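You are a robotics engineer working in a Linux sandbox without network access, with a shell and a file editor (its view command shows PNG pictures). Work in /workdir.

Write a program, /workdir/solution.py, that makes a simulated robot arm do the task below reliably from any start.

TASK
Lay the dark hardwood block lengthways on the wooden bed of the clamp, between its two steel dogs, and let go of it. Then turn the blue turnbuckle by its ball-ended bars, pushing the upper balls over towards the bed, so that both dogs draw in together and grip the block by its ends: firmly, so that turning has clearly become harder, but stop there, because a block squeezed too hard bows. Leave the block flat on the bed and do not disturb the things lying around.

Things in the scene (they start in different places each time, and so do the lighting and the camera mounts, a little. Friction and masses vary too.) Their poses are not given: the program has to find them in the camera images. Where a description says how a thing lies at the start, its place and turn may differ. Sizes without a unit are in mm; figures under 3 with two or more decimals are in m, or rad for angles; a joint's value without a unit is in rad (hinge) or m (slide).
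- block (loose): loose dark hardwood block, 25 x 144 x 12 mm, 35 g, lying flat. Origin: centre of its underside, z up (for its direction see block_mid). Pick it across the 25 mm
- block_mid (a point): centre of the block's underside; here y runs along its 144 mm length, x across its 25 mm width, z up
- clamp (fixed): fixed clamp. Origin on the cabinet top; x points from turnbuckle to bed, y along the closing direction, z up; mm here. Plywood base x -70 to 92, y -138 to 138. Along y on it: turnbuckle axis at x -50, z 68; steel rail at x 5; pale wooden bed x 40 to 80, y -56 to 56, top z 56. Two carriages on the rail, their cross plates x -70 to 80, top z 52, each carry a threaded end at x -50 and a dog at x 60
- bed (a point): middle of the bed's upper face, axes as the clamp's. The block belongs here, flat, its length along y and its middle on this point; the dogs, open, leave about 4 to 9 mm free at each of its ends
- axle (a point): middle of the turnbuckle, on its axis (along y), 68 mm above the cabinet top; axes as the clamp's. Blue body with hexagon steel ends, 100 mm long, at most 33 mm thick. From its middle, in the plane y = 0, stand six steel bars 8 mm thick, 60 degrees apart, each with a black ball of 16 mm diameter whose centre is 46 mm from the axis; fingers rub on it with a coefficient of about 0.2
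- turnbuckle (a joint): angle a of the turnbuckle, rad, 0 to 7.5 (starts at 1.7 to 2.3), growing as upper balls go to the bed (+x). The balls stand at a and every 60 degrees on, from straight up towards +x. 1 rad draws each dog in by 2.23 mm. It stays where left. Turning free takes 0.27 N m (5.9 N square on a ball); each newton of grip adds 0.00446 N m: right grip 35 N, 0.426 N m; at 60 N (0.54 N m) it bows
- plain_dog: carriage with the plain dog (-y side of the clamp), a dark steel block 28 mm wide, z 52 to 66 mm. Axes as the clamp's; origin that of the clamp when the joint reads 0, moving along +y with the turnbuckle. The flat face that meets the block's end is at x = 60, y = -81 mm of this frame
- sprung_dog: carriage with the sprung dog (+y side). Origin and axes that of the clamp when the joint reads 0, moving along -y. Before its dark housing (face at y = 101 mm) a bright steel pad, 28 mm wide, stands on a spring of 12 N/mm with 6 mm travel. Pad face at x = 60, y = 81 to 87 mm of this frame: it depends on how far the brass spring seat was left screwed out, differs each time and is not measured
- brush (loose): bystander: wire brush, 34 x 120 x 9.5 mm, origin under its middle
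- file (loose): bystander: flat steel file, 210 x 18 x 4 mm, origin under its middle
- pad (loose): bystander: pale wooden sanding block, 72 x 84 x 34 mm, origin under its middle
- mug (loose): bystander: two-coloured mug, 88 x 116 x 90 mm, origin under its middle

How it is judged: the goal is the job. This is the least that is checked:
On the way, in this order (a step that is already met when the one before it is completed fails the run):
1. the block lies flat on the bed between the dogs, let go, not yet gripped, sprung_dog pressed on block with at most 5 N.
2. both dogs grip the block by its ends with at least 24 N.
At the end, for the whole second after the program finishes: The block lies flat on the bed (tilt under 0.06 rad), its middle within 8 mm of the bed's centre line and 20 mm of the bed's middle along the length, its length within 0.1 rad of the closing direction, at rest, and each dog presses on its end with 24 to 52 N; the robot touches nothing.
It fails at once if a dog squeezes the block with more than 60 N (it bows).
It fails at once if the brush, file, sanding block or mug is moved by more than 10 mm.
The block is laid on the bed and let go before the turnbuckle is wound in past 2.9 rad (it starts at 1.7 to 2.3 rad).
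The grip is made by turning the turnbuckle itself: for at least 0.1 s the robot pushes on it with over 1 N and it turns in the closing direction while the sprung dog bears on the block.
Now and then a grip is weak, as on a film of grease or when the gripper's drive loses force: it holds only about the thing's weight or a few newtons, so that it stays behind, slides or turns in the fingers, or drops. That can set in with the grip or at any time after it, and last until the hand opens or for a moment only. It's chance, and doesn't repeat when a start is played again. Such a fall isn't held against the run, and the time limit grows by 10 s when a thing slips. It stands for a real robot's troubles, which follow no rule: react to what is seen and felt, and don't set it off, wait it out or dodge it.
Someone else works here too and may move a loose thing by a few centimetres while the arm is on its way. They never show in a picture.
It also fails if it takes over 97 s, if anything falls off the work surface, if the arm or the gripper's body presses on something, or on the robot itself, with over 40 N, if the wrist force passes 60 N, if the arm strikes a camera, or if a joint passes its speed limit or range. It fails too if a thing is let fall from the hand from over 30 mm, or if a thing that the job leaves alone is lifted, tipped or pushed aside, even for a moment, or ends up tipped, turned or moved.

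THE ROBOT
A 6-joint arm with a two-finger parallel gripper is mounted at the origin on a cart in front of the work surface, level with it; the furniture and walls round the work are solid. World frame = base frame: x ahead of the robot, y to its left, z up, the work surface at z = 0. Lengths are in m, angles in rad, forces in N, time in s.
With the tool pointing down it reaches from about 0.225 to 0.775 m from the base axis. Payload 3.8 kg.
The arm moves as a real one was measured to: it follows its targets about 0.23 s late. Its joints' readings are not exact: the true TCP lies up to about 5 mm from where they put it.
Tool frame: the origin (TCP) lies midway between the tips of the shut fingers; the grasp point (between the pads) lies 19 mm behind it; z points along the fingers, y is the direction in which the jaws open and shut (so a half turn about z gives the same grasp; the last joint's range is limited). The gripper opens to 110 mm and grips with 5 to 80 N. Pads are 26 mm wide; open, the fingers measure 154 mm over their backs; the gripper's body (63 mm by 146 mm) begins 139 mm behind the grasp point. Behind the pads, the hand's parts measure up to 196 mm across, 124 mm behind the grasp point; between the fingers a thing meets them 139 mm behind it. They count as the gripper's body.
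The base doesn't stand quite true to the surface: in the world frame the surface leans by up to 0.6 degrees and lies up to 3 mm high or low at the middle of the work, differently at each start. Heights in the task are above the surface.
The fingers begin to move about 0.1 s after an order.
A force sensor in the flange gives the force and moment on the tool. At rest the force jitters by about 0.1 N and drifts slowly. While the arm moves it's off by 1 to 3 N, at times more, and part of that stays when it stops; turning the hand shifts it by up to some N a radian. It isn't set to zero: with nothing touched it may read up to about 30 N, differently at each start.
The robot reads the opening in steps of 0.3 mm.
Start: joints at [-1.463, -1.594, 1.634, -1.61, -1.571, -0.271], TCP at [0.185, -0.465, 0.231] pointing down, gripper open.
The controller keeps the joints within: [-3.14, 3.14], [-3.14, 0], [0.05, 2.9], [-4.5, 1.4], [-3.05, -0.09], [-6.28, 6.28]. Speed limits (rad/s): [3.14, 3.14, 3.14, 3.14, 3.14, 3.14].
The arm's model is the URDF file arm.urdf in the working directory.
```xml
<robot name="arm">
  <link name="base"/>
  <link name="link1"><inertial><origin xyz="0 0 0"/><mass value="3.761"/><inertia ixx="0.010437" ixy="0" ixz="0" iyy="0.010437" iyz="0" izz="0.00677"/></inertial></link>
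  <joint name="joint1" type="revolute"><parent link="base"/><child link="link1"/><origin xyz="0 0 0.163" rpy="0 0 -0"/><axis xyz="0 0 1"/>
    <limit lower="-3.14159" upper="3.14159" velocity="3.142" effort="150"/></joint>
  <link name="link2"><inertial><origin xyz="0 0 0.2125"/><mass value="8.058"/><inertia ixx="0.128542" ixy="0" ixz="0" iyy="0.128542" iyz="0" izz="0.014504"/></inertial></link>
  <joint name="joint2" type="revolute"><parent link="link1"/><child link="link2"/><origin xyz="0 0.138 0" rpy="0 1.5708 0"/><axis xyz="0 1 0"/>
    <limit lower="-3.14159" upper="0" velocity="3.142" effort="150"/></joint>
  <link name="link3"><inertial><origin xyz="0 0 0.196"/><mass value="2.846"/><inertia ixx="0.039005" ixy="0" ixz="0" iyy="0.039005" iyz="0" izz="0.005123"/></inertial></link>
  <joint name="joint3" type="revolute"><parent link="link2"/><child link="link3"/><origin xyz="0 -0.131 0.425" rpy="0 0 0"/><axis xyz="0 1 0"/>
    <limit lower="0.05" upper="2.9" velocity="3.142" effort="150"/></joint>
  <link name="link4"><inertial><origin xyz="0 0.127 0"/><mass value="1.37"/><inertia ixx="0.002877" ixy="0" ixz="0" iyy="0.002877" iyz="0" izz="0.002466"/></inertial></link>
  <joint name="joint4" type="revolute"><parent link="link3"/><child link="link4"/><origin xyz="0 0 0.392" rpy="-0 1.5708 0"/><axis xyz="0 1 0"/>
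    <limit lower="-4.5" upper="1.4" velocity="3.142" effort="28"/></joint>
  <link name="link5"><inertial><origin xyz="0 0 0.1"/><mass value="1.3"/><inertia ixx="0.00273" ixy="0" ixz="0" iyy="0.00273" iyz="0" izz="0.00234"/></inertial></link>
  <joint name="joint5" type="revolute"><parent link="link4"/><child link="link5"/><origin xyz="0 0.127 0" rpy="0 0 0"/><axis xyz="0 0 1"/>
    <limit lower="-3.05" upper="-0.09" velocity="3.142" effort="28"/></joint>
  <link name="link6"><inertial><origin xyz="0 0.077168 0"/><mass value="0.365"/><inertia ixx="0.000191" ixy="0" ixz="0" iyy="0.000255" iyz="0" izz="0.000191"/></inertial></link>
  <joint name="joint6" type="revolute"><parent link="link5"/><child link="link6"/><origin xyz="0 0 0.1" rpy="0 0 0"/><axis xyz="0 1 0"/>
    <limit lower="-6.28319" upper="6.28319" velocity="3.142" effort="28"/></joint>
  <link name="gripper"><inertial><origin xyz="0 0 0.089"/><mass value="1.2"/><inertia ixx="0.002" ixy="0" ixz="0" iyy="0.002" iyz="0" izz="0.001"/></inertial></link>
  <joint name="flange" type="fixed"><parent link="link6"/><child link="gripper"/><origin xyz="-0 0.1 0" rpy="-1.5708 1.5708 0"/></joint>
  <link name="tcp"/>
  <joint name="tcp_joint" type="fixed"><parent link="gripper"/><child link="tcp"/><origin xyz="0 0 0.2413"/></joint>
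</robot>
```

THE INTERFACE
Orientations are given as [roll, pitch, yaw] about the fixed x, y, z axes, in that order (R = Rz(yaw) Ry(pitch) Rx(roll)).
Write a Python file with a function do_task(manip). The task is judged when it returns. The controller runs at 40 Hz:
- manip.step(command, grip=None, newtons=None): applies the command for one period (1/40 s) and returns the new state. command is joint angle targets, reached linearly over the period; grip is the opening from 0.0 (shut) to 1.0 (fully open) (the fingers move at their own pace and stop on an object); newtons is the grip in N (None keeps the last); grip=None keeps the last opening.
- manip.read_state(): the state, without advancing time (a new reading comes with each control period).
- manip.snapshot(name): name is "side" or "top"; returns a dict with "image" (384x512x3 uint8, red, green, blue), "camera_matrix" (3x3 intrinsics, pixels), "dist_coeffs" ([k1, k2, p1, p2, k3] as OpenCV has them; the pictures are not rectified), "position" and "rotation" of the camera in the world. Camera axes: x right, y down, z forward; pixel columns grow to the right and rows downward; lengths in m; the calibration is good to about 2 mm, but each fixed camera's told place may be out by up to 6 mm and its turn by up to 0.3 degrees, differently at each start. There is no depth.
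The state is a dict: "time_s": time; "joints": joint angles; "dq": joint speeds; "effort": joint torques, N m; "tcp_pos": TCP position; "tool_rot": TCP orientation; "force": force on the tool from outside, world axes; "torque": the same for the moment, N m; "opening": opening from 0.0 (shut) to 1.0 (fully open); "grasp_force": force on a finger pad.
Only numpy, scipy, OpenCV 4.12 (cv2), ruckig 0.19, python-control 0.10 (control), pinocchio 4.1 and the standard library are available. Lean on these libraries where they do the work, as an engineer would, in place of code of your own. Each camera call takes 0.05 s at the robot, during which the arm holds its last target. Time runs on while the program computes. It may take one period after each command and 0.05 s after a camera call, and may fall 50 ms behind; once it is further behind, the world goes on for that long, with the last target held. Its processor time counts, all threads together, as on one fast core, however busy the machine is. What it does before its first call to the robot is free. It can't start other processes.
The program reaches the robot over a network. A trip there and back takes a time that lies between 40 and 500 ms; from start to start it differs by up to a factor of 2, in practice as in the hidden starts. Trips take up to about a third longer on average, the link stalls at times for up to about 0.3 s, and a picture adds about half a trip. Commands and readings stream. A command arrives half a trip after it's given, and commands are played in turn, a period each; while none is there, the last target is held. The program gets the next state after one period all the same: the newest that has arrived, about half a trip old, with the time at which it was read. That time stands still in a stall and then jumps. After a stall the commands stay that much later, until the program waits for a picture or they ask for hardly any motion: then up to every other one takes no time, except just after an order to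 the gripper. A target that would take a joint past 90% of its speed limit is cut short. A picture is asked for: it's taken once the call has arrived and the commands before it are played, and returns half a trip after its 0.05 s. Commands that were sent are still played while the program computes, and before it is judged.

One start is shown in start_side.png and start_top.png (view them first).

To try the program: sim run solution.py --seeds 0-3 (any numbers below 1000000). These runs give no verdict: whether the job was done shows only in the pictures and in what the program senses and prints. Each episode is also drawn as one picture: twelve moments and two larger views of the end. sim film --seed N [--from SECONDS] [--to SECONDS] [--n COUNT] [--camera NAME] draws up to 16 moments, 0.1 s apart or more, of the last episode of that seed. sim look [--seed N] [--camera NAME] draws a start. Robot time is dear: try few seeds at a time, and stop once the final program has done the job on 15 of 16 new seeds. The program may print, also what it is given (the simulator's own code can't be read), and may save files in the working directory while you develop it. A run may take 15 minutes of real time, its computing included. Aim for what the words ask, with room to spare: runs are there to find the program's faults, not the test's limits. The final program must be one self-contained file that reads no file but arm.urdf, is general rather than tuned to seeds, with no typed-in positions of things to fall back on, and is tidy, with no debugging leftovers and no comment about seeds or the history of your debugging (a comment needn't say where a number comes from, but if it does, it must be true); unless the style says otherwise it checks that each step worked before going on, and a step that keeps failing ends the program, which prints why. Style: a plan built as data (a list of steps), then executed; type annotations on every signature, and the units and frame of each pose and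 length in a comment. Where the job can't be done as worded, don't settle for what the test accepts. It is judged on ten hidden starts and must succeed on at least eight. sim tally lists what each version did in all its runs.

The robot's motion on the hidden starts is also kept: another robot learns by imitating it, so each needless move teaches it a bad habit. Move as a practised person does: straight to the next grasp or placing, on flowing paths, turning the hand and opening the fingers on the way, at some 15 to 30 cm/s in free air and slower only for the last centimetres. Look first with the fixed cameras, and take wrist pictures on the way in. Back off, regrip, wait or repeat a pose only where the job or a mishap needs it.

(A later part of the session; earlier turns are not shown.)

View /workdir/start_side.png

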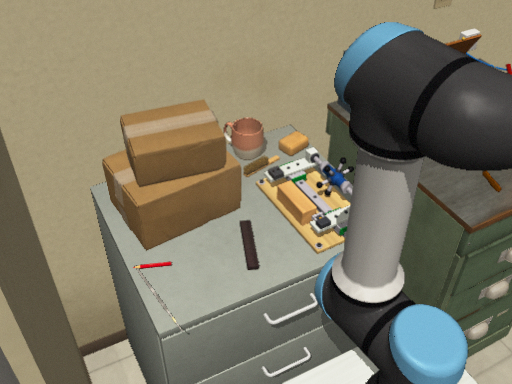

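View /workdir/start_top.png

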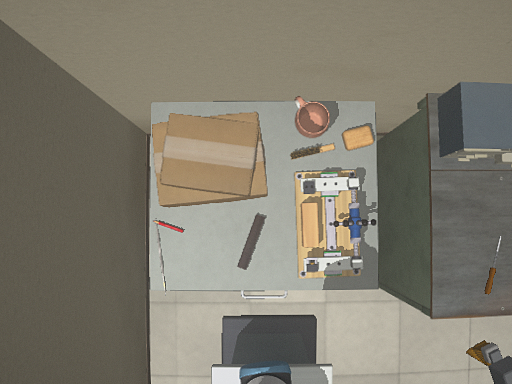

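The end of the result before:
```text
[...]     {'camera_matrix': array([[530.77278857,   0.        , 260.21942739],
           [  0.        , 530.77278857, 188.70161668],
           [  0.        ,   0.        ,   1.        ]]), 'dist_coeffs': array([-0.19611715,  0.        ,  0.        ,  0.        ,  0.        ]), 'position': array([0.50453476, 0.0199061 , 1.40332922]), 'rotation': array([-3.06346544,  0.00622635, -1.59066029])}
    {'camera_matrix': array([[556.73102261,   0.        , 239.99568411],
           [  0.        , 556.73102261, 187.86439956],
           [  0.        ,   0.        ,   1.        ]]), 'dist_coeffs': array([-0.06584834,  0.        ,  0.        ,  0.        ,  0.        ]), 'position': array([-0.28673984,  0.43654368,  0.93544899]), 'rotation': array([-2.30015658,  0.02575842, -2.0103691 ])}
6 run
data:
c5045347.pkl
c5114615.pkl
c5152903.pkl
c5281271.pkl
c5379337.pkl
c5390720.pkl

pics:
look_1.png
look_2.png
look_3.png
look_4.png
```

```bash
cd /workdir; cat > v.py <<'E'
import pickle,glob,cv2,numpy as np
from scipy.spatial.transform import Rotation as Ro
def proj(c,P):
    R=Ro.from_euler('xyz',c['rotation']).as_matrix()
    p=(P-c['position'])@R; x=p[...,:2]/p[...,2:]; r=(x**2).sum(-1,keepdims=True)
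    x=x*(1+c['dist_coeffs'][0]*r); K=c['camera_matrix']
    return x*K[0,0]+K[:2,2]
fs=sorted(glob.glob('data/c*.pkl'))
if __name__=='__main__':
  T=[];S=[]
  for f in fs:
    d=pickle.load(open(f,'rb'))
    X,Y=np.meshgrid(np.arange(.85,.30,-.001),np.arange(.36,-.34,-.001),indexing='ij')
    u=proj(d['top'],np.stack([X,Y,0*X],-1)).astype('f4')
    T.append(cv2.remap(d['top']['image'],u[...,0],u[...,1],cv2.INTER_CUBIC))
    S.append(cv2.resize(d['side']['image'][120:300,170:380],None,fx=3,fy=3,interpolation=cv2.INTER_CUBIC))
  cv2.imwrite('a.png',np.vstack([np.hstack(T[i:i+2]) for i in(0,2,4)])[...,::-1])
  cv2.imwrite('b.png',np.vstack([np.hstack(S[i:i+3]) for i in(0,3)])[...,::-1])
E
python v.py; ls run
```

View /workdir/a.png

View /workdir/b.png

```text
ls: cannot access 'run': No such file or directory
```

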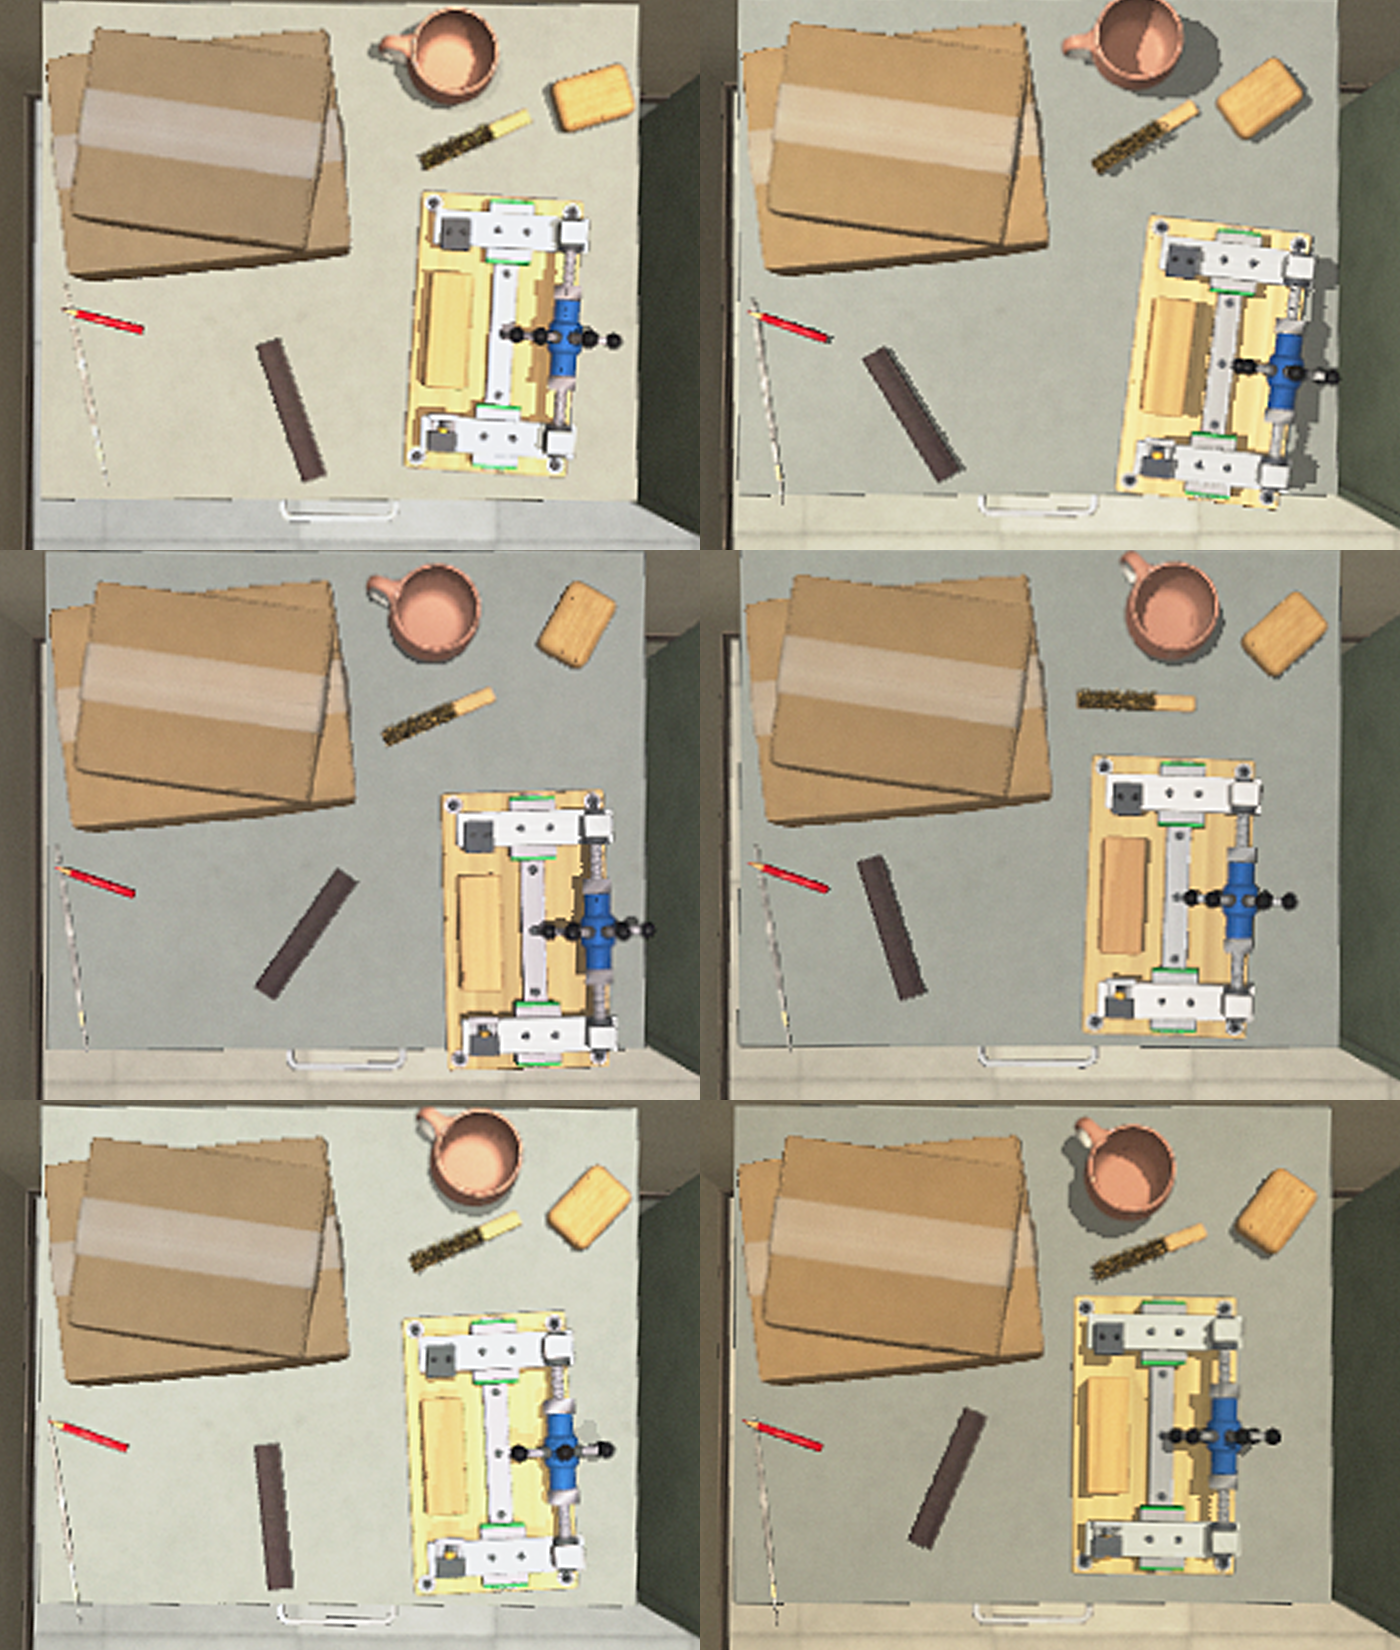

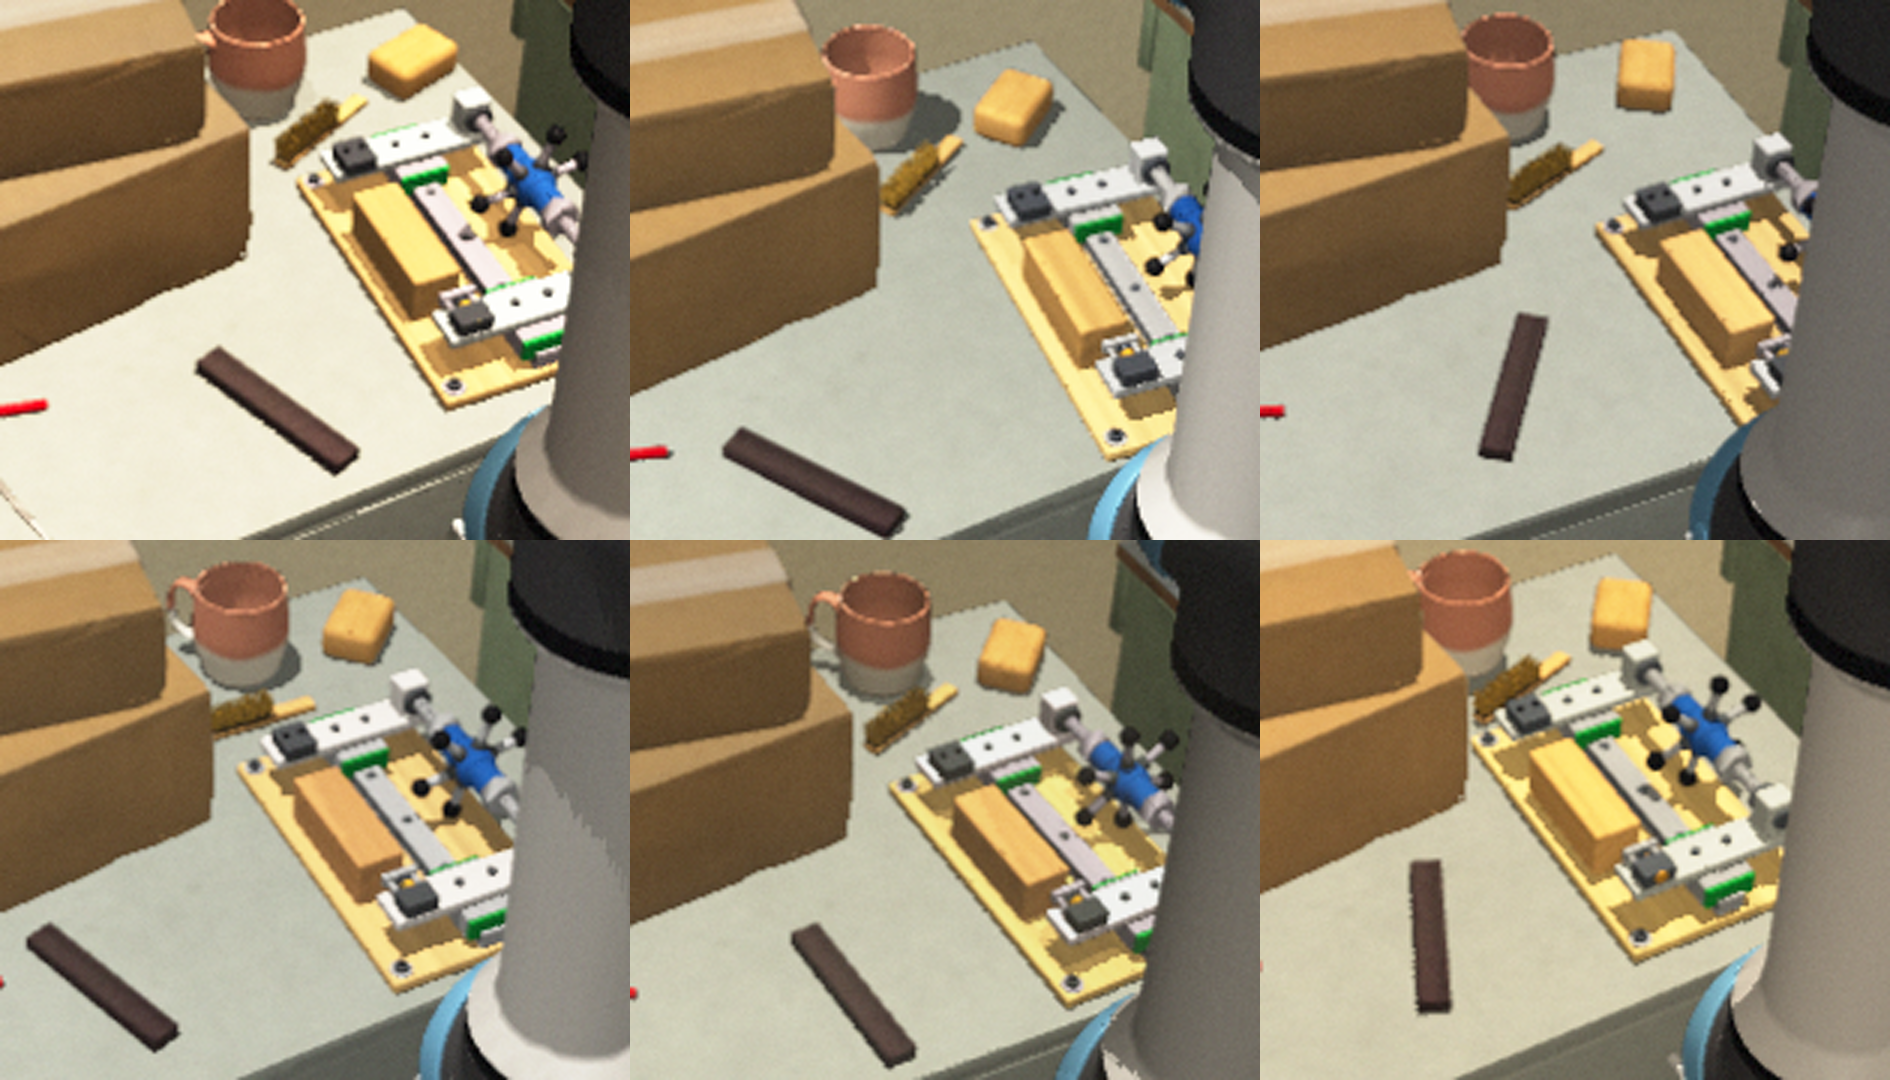

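```bash
cd /workdir; cat > core.py <<'E'
import pickle,numpy as np,cv2,pinocchio as pin
from scipy.spatial.transform import Rotation as Ro
M=pin.buildModelFromUrdf('/workdir/arm.urdf');D=M.createData();F=M.getFrameId('tcp')
def ik(q,p):
    R=Ro.from_euler('xyz',[np.pi,0,p[3]]).as_matrix()
    for _ in range(5):
        J=pin.computeFrameJacobian(M,D,q,F,pin.LOCAL_WORLD_ALIGNED);T=pin.updateFramePlacement(M,D,F)
        e=np.r_[p[:3]-T.translation,pin.log3(R@T.rotation.T)]
        if abs(e).max()<1e-6:break
        q=q+np.linalg.solve(J,e)
    return q
def proj(c,P):
    R=Ro.from_euler('xyz',c['rotation']).as_matrix()
    p=(P-c['position'])@R; x=p[...,:2]/p[...,2:]; r=(x**2).sum(-1,keepdims=True)
    x=x*(1+c['dist_coeffs'][0]*r); K=c['camera_matrix']
    return x*K[0,0]+K[:2,2]
def rect(c,z):
    X,Y=np.meshgrid(np.arange(.25,.85,.001),np.arange(-.34,.36,.001))
    u=proj(c,np.stack([X,Y,0*X+z],-1)).astype('f4')
    return cv2.remap(c['image'],u[...,0],u[...,1],cv2.INTER_LINEAR)
def blobs(m):
    for c in cv2.findContours(m.astype('u1'),0,1)[0]:
        (x,y),(w,h),a=cv2.minAreaRect(c)
        if w<h:w,h,a=h,w,a+90
        yield .25+x/1e3,-.34+y/1e3,w,h,(np.radians(a)+np.pi/2)%np.pi-np.pi/2
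def rough(c):
    I=rect(c,.012).astype(int)
    b=[b for b in blobs(I.max(2)<115) if abs(b[2]-144)<10 and abs(b[3]-26)<7][0]
    I=rect(c,.068).astype(int)
    t=max(blobs((I[...,2]-I[...,0]>60)),key=lambda b:b[2]*b[3])
    I=rect(c,.012).astype(int)
    m=cv2.morphologyEx(((I[...,0]-I[...,2]>55)).astype('u1'),cv2.MORPH_OPEN,np.ones((3,3)))
    ys,xs=np.nonzero(m);P=np.c_[xs,ys];k=(abs(xs/1e3+.25-t[0])<.16)&(abs(ys/1e3-.34-t[1]-.06)<.11)
    (x,y),(w,h),a=cv2.minAreaRect(P[k].astype('f4'))
    a=(np.radians(a)+np.pi/4)%(np.pi/2)-np.pi/4+np.pi/2
    return b,(t[0]+.05*np.cos(a),t[1]+.05*np.sin(a),a)
class A:
    def __init__(s,m):
        s.m=m;s.s=m.read_state();s.q=s.s['joints'].copy();s.p=np.r_[s.s['tcp_pos'],s.s['tool_rot'][2]];s.log=[];s.pics=[];s.tag=''
    def st(s,p,g=None,n=None):
        s.p=np.array(p);s.q=ik(s.q,s.p);s.s=s.m.step(s.q,g,n);s.log.append(dict(s.s,cmd=s.p,tag=s.tag))
    def go(s,p,T,g=None,n=None):
        p0=s.p;N=int(T*40)
        for i in range(1,N+1):
            u=i/N;s.st(p0+(np.array(p)-p0)*u**3*(10-15*u+6*u*u),g if i==1 else None,n)
    def wait(s,T,g=None,n=None):s.go(s.p,T,g,n)
    def pic(s,name):
        s.wait(.5);s.pics.append((name,s.m.snapshot('top'),s.m.snapshot('side'),s.m.read_state()))
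    def touch(s,d,v,L,thr):
        s.wait(.5);f0=s.s['force'];d=np.array(d,float)
        for i in range(int(L/v*40)):
            s.st(s.p+np.r_[d,0]*v/40)
            if -(s.s['force']-f0)@d>thr:break
        p=s.s['tcp_pos'].copy();print(s.tag,p,s.s['force']-f0);return p
    def save(s,n):pickle.dump((s.log,s.pics),open(f'/workdir/data/{n}.pkl','wb'))
E
cat > ex1.py <<'E'
import sys;sys.path.insert(0,'/workdir')
exec(open('/workdir/core.py').read())
def do_task(m):
    a=A(m);a.pic('start');b,c=rough(a.pics[0][1]);print(b,c)
    y=b[4]+np.pi
    try:
        a.tag='go';a.go([b[0],b[1],.1,y],2.5);a.pic('hover open')
        a.wait(1,g=.5);a.pic('half');a.wait(1,g=0);a.pic('shut');a.wait(1,g=.55)
        a.go([b[0],b[1],.02,y],1);a.pic('low')
        a.tag='table';p=a.touch([0,0,-1],.008,.045,5)
        a.go([b[0],b[1],p[2]+.008,y],.4);a.tag='close';a.wait(1.2,g=0,n=30);a.pic('grasp');print(a.s)
        a.tag='lift';a.go([b[0],b[1],.11,y],1);a.pic('lift')
        X=np.array([np.cos(c[2]),np.sin(c[2])]);y=c[2]+np.pi/2
        a.tag='carry';a.go([*(c[:2]+X*.06),.11,y],1.5);a.pic('above')
        a.go([*(c[:2]+X*.06),.085,y],.6);a.pic('above2')
        a.tag='up';a.go([*(c[:2]+X*.06),.16,y],.8);a.wait(.5)
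        for v in (1.2,2.5,5):
          for k in range(2):
            a.tag='fw';a.go([*(c[:2]+X*.01),.16,y],v);a.wait(.7);a.tag='bw';a.go([*(c[:2]+X*.06),.16,y],v);a.wait(.7)
    finally:a.save('ex1')
E
python -c "
from core import *
import glob
for f in sorted(glob.glob('data/c*')):print(np.round(np.r_[rough(pickle.load(open(f,'rb'))['top'])],3))"
```

```text
[ 4.41000e-01  7.00000e-02  1.42067e+02  2.53620e+01  3.32000e-01
  5.15000e-01 -1.45000e-01  1.50200e+00]
[ 4.37000e-01  1.45000e-01  1.45366e+02  3.14920e+01  5.56000e-01
  4.87000e-01 -1.63000e-01  1.44800e+00]
[ 4.67000e-01  5.40000e-02  1.43717e+02  2.65480e+01 -6.13000e-01
  4.70000e-01 -1.75000e-01  1.59600e+00]
[ 4.7400e-01  1.6700e-01  1.4535e+02  2.9459e+01  3.0600e-01  5.0300e-01
 -1.1900e-01  1.5330e+00]
[ 4.3400e-01  8.6000e-02  1.4264e+02  2.5537e+01  9.7000e-02  4.7900e-01
 -1.3900e-01  1.6160e+00]
[ 4.72000e-01  1.13000e-01  1.45086e+02  2.71320e+01 -3.99000e-01
  5.16000e-01 -1.05000e-01  1.56300e+00]
```

```bash
cd /workdir; sim run ex1.py --seeds 0; cat > sh.py <<'E'
import pickle,sys,cv2,numpy as np
log,pics=pickle.load(open(f'data/{sys.argv[1]}.pkl','rb'))
T=[]
for n,t,s,st in pics:
    a=np.hstack([cv2.resize(t['image'][130:310,180:390],None,fx=2,fy=2,interpolation=cv2.INTER_CUBIC),cv2.resize(s['image'][110:290,170:380],None,fx=2,fy=2,interpolation=cv2.INTER_CUBIC)])
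    cv2.putText(a,n,(5,20),0,.7,(255,0,0),2);T.append(a)
if len(T)%2:T.append(0*a)
cv2.imwrite('a.png',np.vstack([np.hstack(T[i:i+2]) for i in range(0,len(T),2)])[...,::-1])
E
python sh.py ex1; ls pics
```

View /workdir/a.png

```text
seed 0: ran (67.84 s, 0.19 s of it while the program computed)
  peaks (forces smoothed over 0.04 s; joint_speed as a share of its limit): {'wrist_N': 25.5, 'joint_speed': 0.45}
  printed:
    (0.47347691345214843, 0.167375, 145.37306213378906, 29.386810302734375, np.float64(0.30909296756975335)) (np.float64(0.5034033872413125), np.float64(-0.11903624196470397), np.float64(1.5327193816353253))
    table [0.47359992 0.16739464 0.00493533] [-1.53828322 -0.44234435  6.25193753]
    {'time_s': 15.8333, 'joints': array([ 0.069684, -1.415808,  2.038716, -2.193624, -1.5708  , -0.239412]), 'dq': array([ 1.38338695e-04,  5.95769084e-04,  3.34194522e-04, -7.19576517e-04,
            2.94197366e-04,  8.44732269e-05]), 'effort': array([-1.30402918e-01, -2.79954639e+01, -2.05848283e+01, -2.80961871e+00,
           -2.62301362e-02, -2.33304403e-02]), 'tcp_pos': array([0.47345134, 0.16737023, 0.01290505]), 'tool_rot': array([ 3.14157717e+00, -7.89067124e-05, -2.83249665e+00]), 'force': array([-3.1082717 ,  1.77791728, -9.82254625]), 'torque': array([ 0.16313768,  0.0888308 , -0.03329684]), 'grasp_force': 29.99884396791458, 'opening': 0.1995656108597285}
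seed 0 drawn, picture: /workdir/pics/film_7_0.png
1 run
film_7_0.png
look_1.png
look_2.png
look_3.png
look_4.png
```

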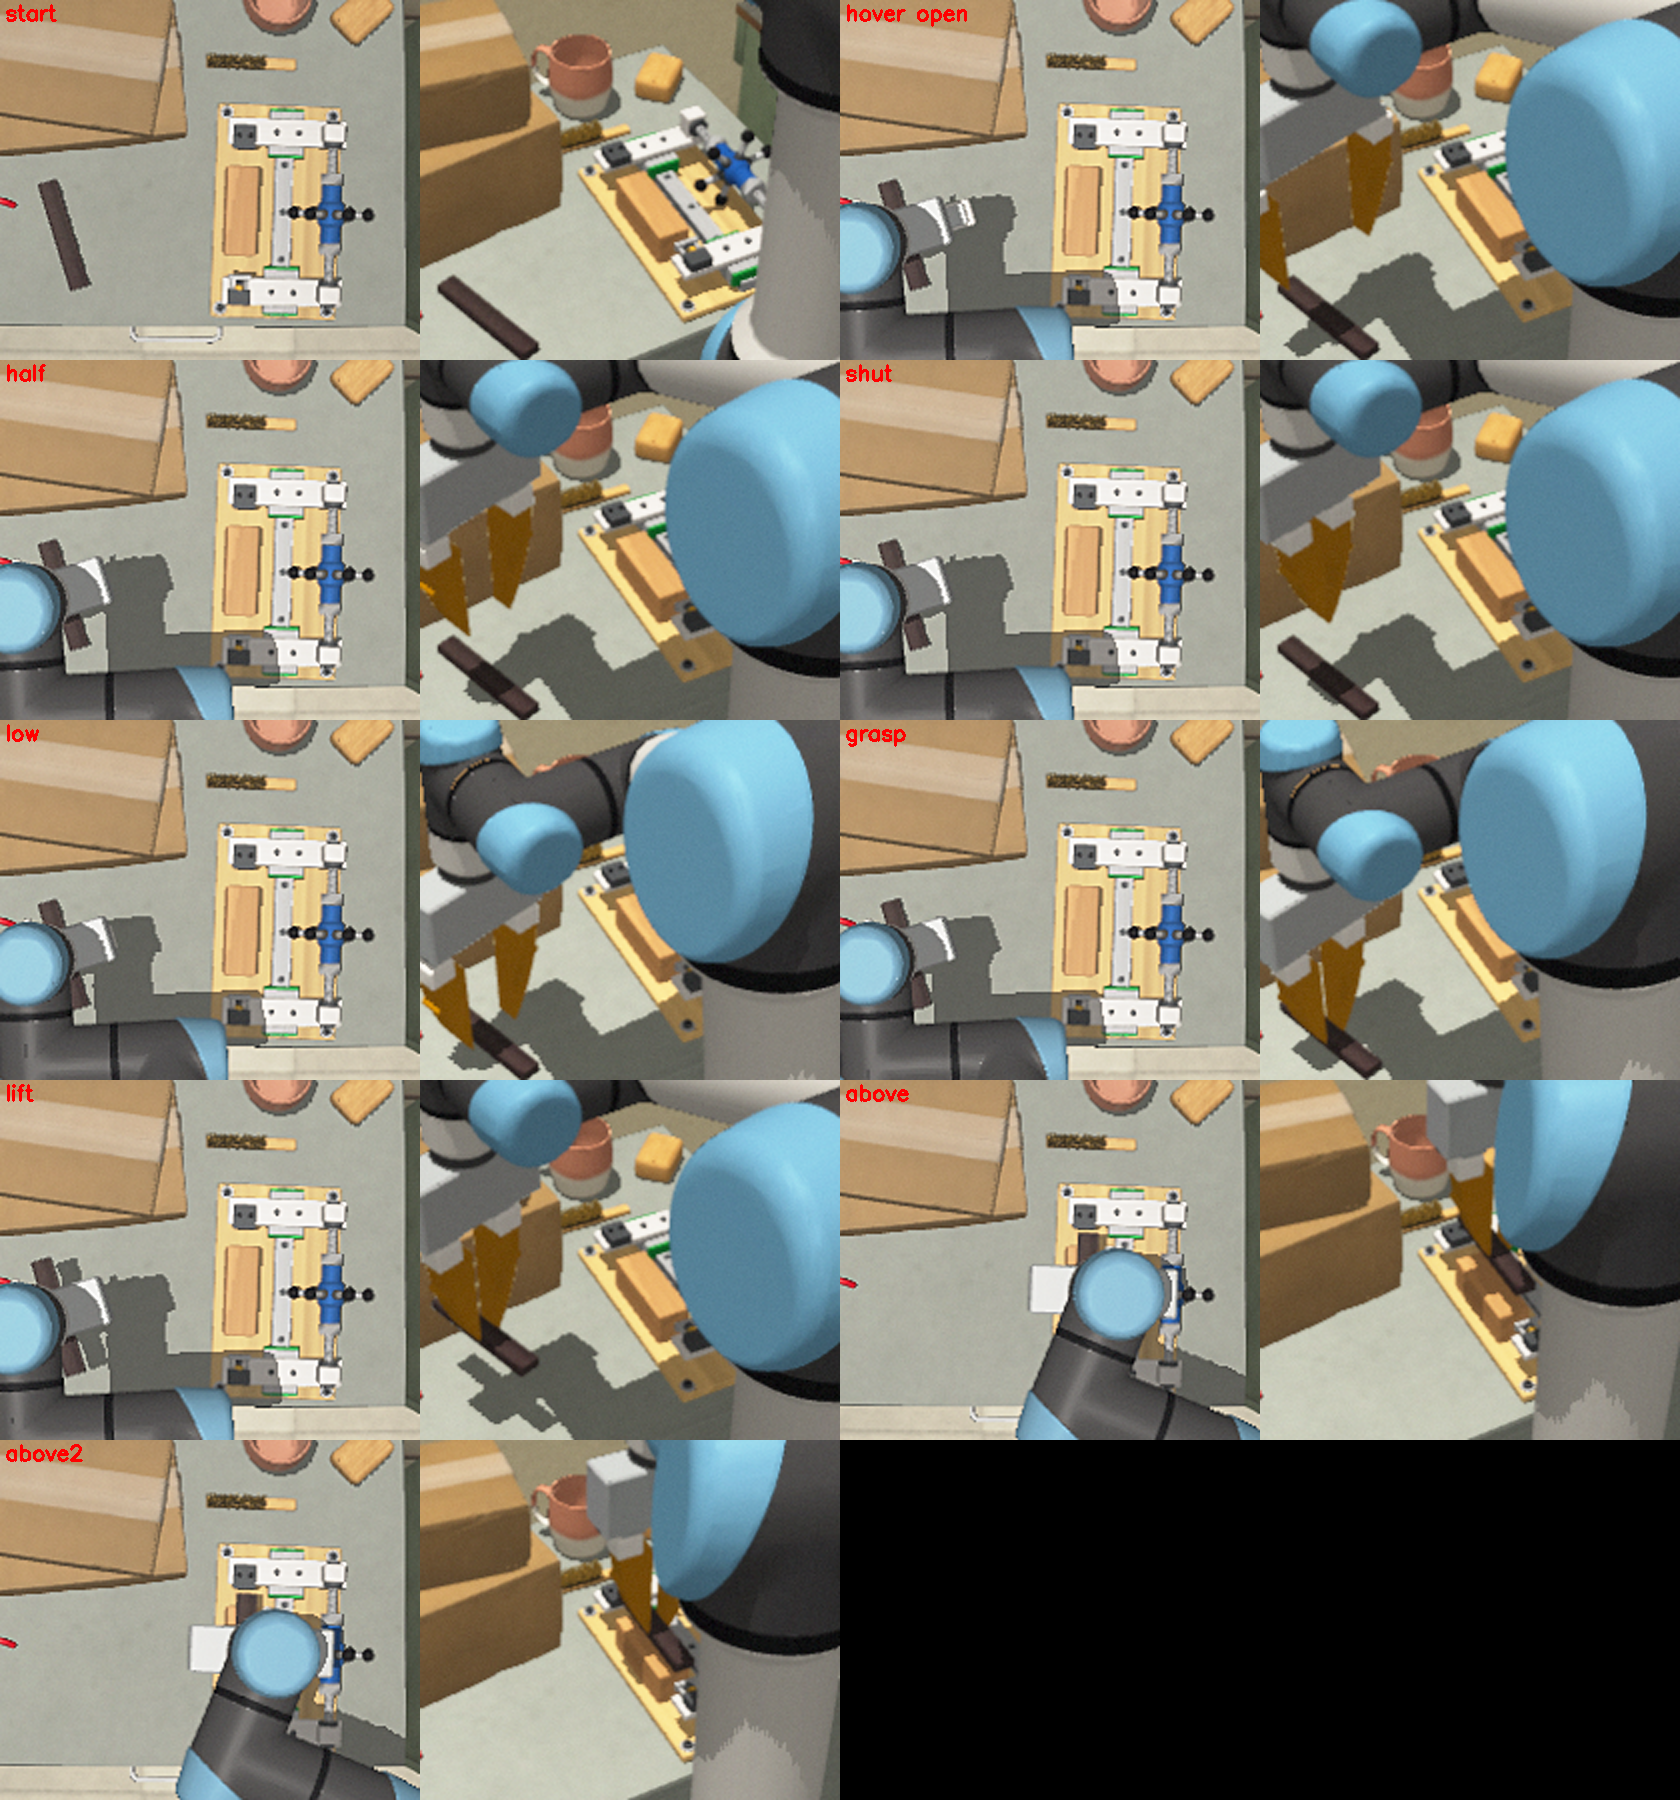

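View /workdir/pics/film_7_0.png

```bash
cd /workdir; cat > pl.py <<'E'
import pickle,sys,numpy as np,matplotlib.pyplot as plt
log,pics=pickle.load(open(f'data/{sys.argv[1]}.pkl','rb'))
g=lambda k:np.array([l[k] for l in log]);t=g('time_s')
f,ax=plt.subplots(5,1,figsize=(18,14),sharex=True)
ax[0].plot(t,g('tcp_pos'));ax[0].plot(t,g('cmd')[:,:3],':');ax[1].plot(t,g('force')-g('force')[0]);ax[2].plot(t,g('torque')-g('torque')[0]);ax[3].plot(t,g('opening')*110,t,g('grasp_force'));ax[4].plot(t,g('effort')-g('effort')[0])
ax[1].set_ylim(-6,8)
for a in ax:a.grid()
if len(sys.argv)>2:ax[0].set_xlim(*map(float,sys.argv[2:4]))
plt.tight_layout();plt.savefig('b.png')
E
python pl.py ex1; sim look --camera x
```

View /workdir/b.png

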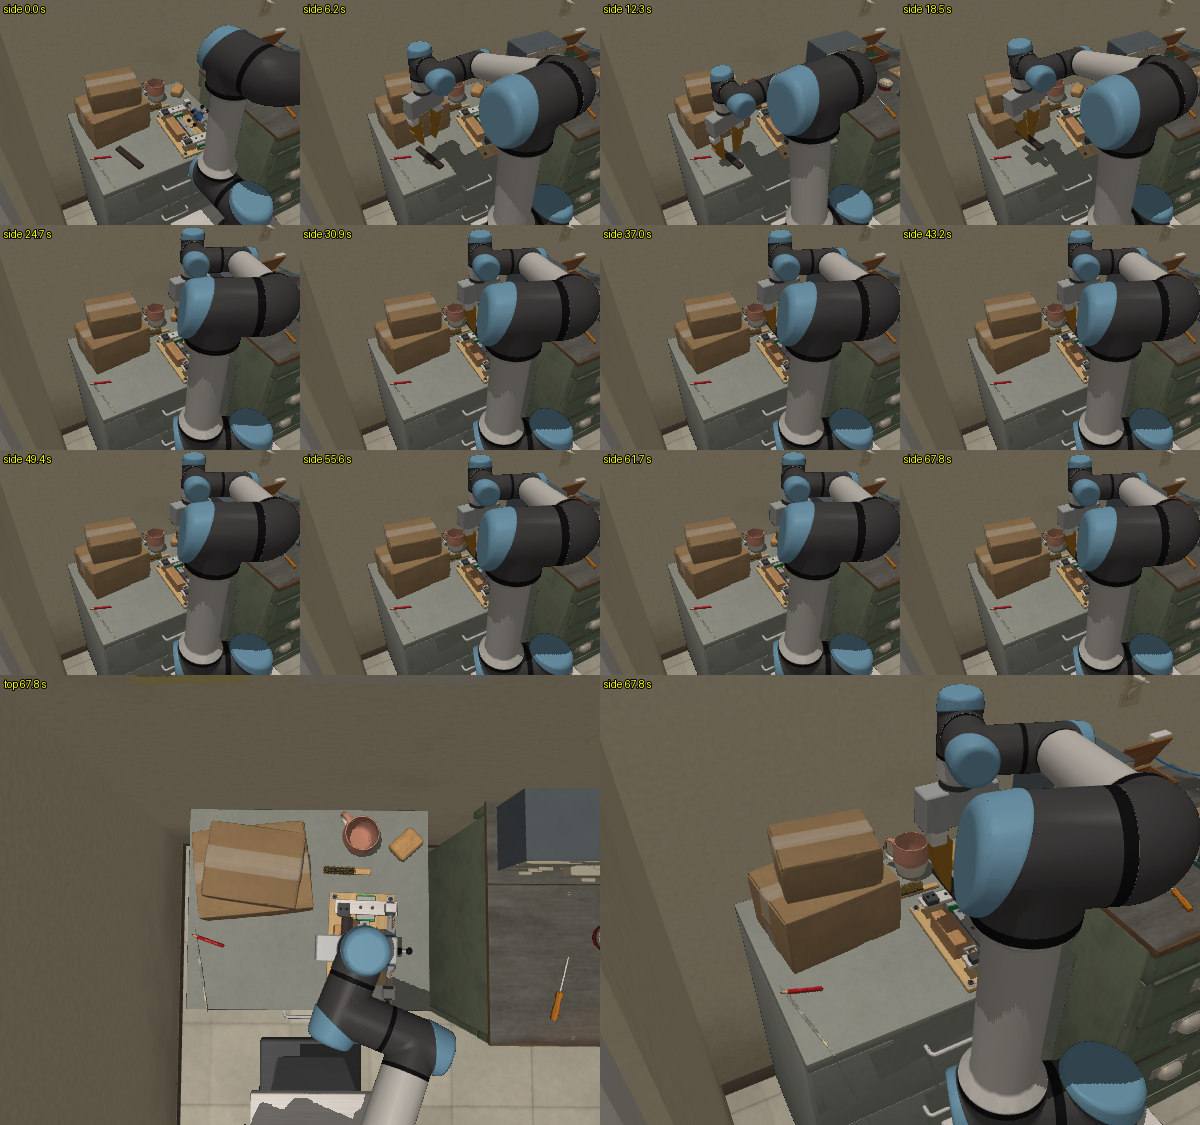

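```text
refused: cameras: side, top
```

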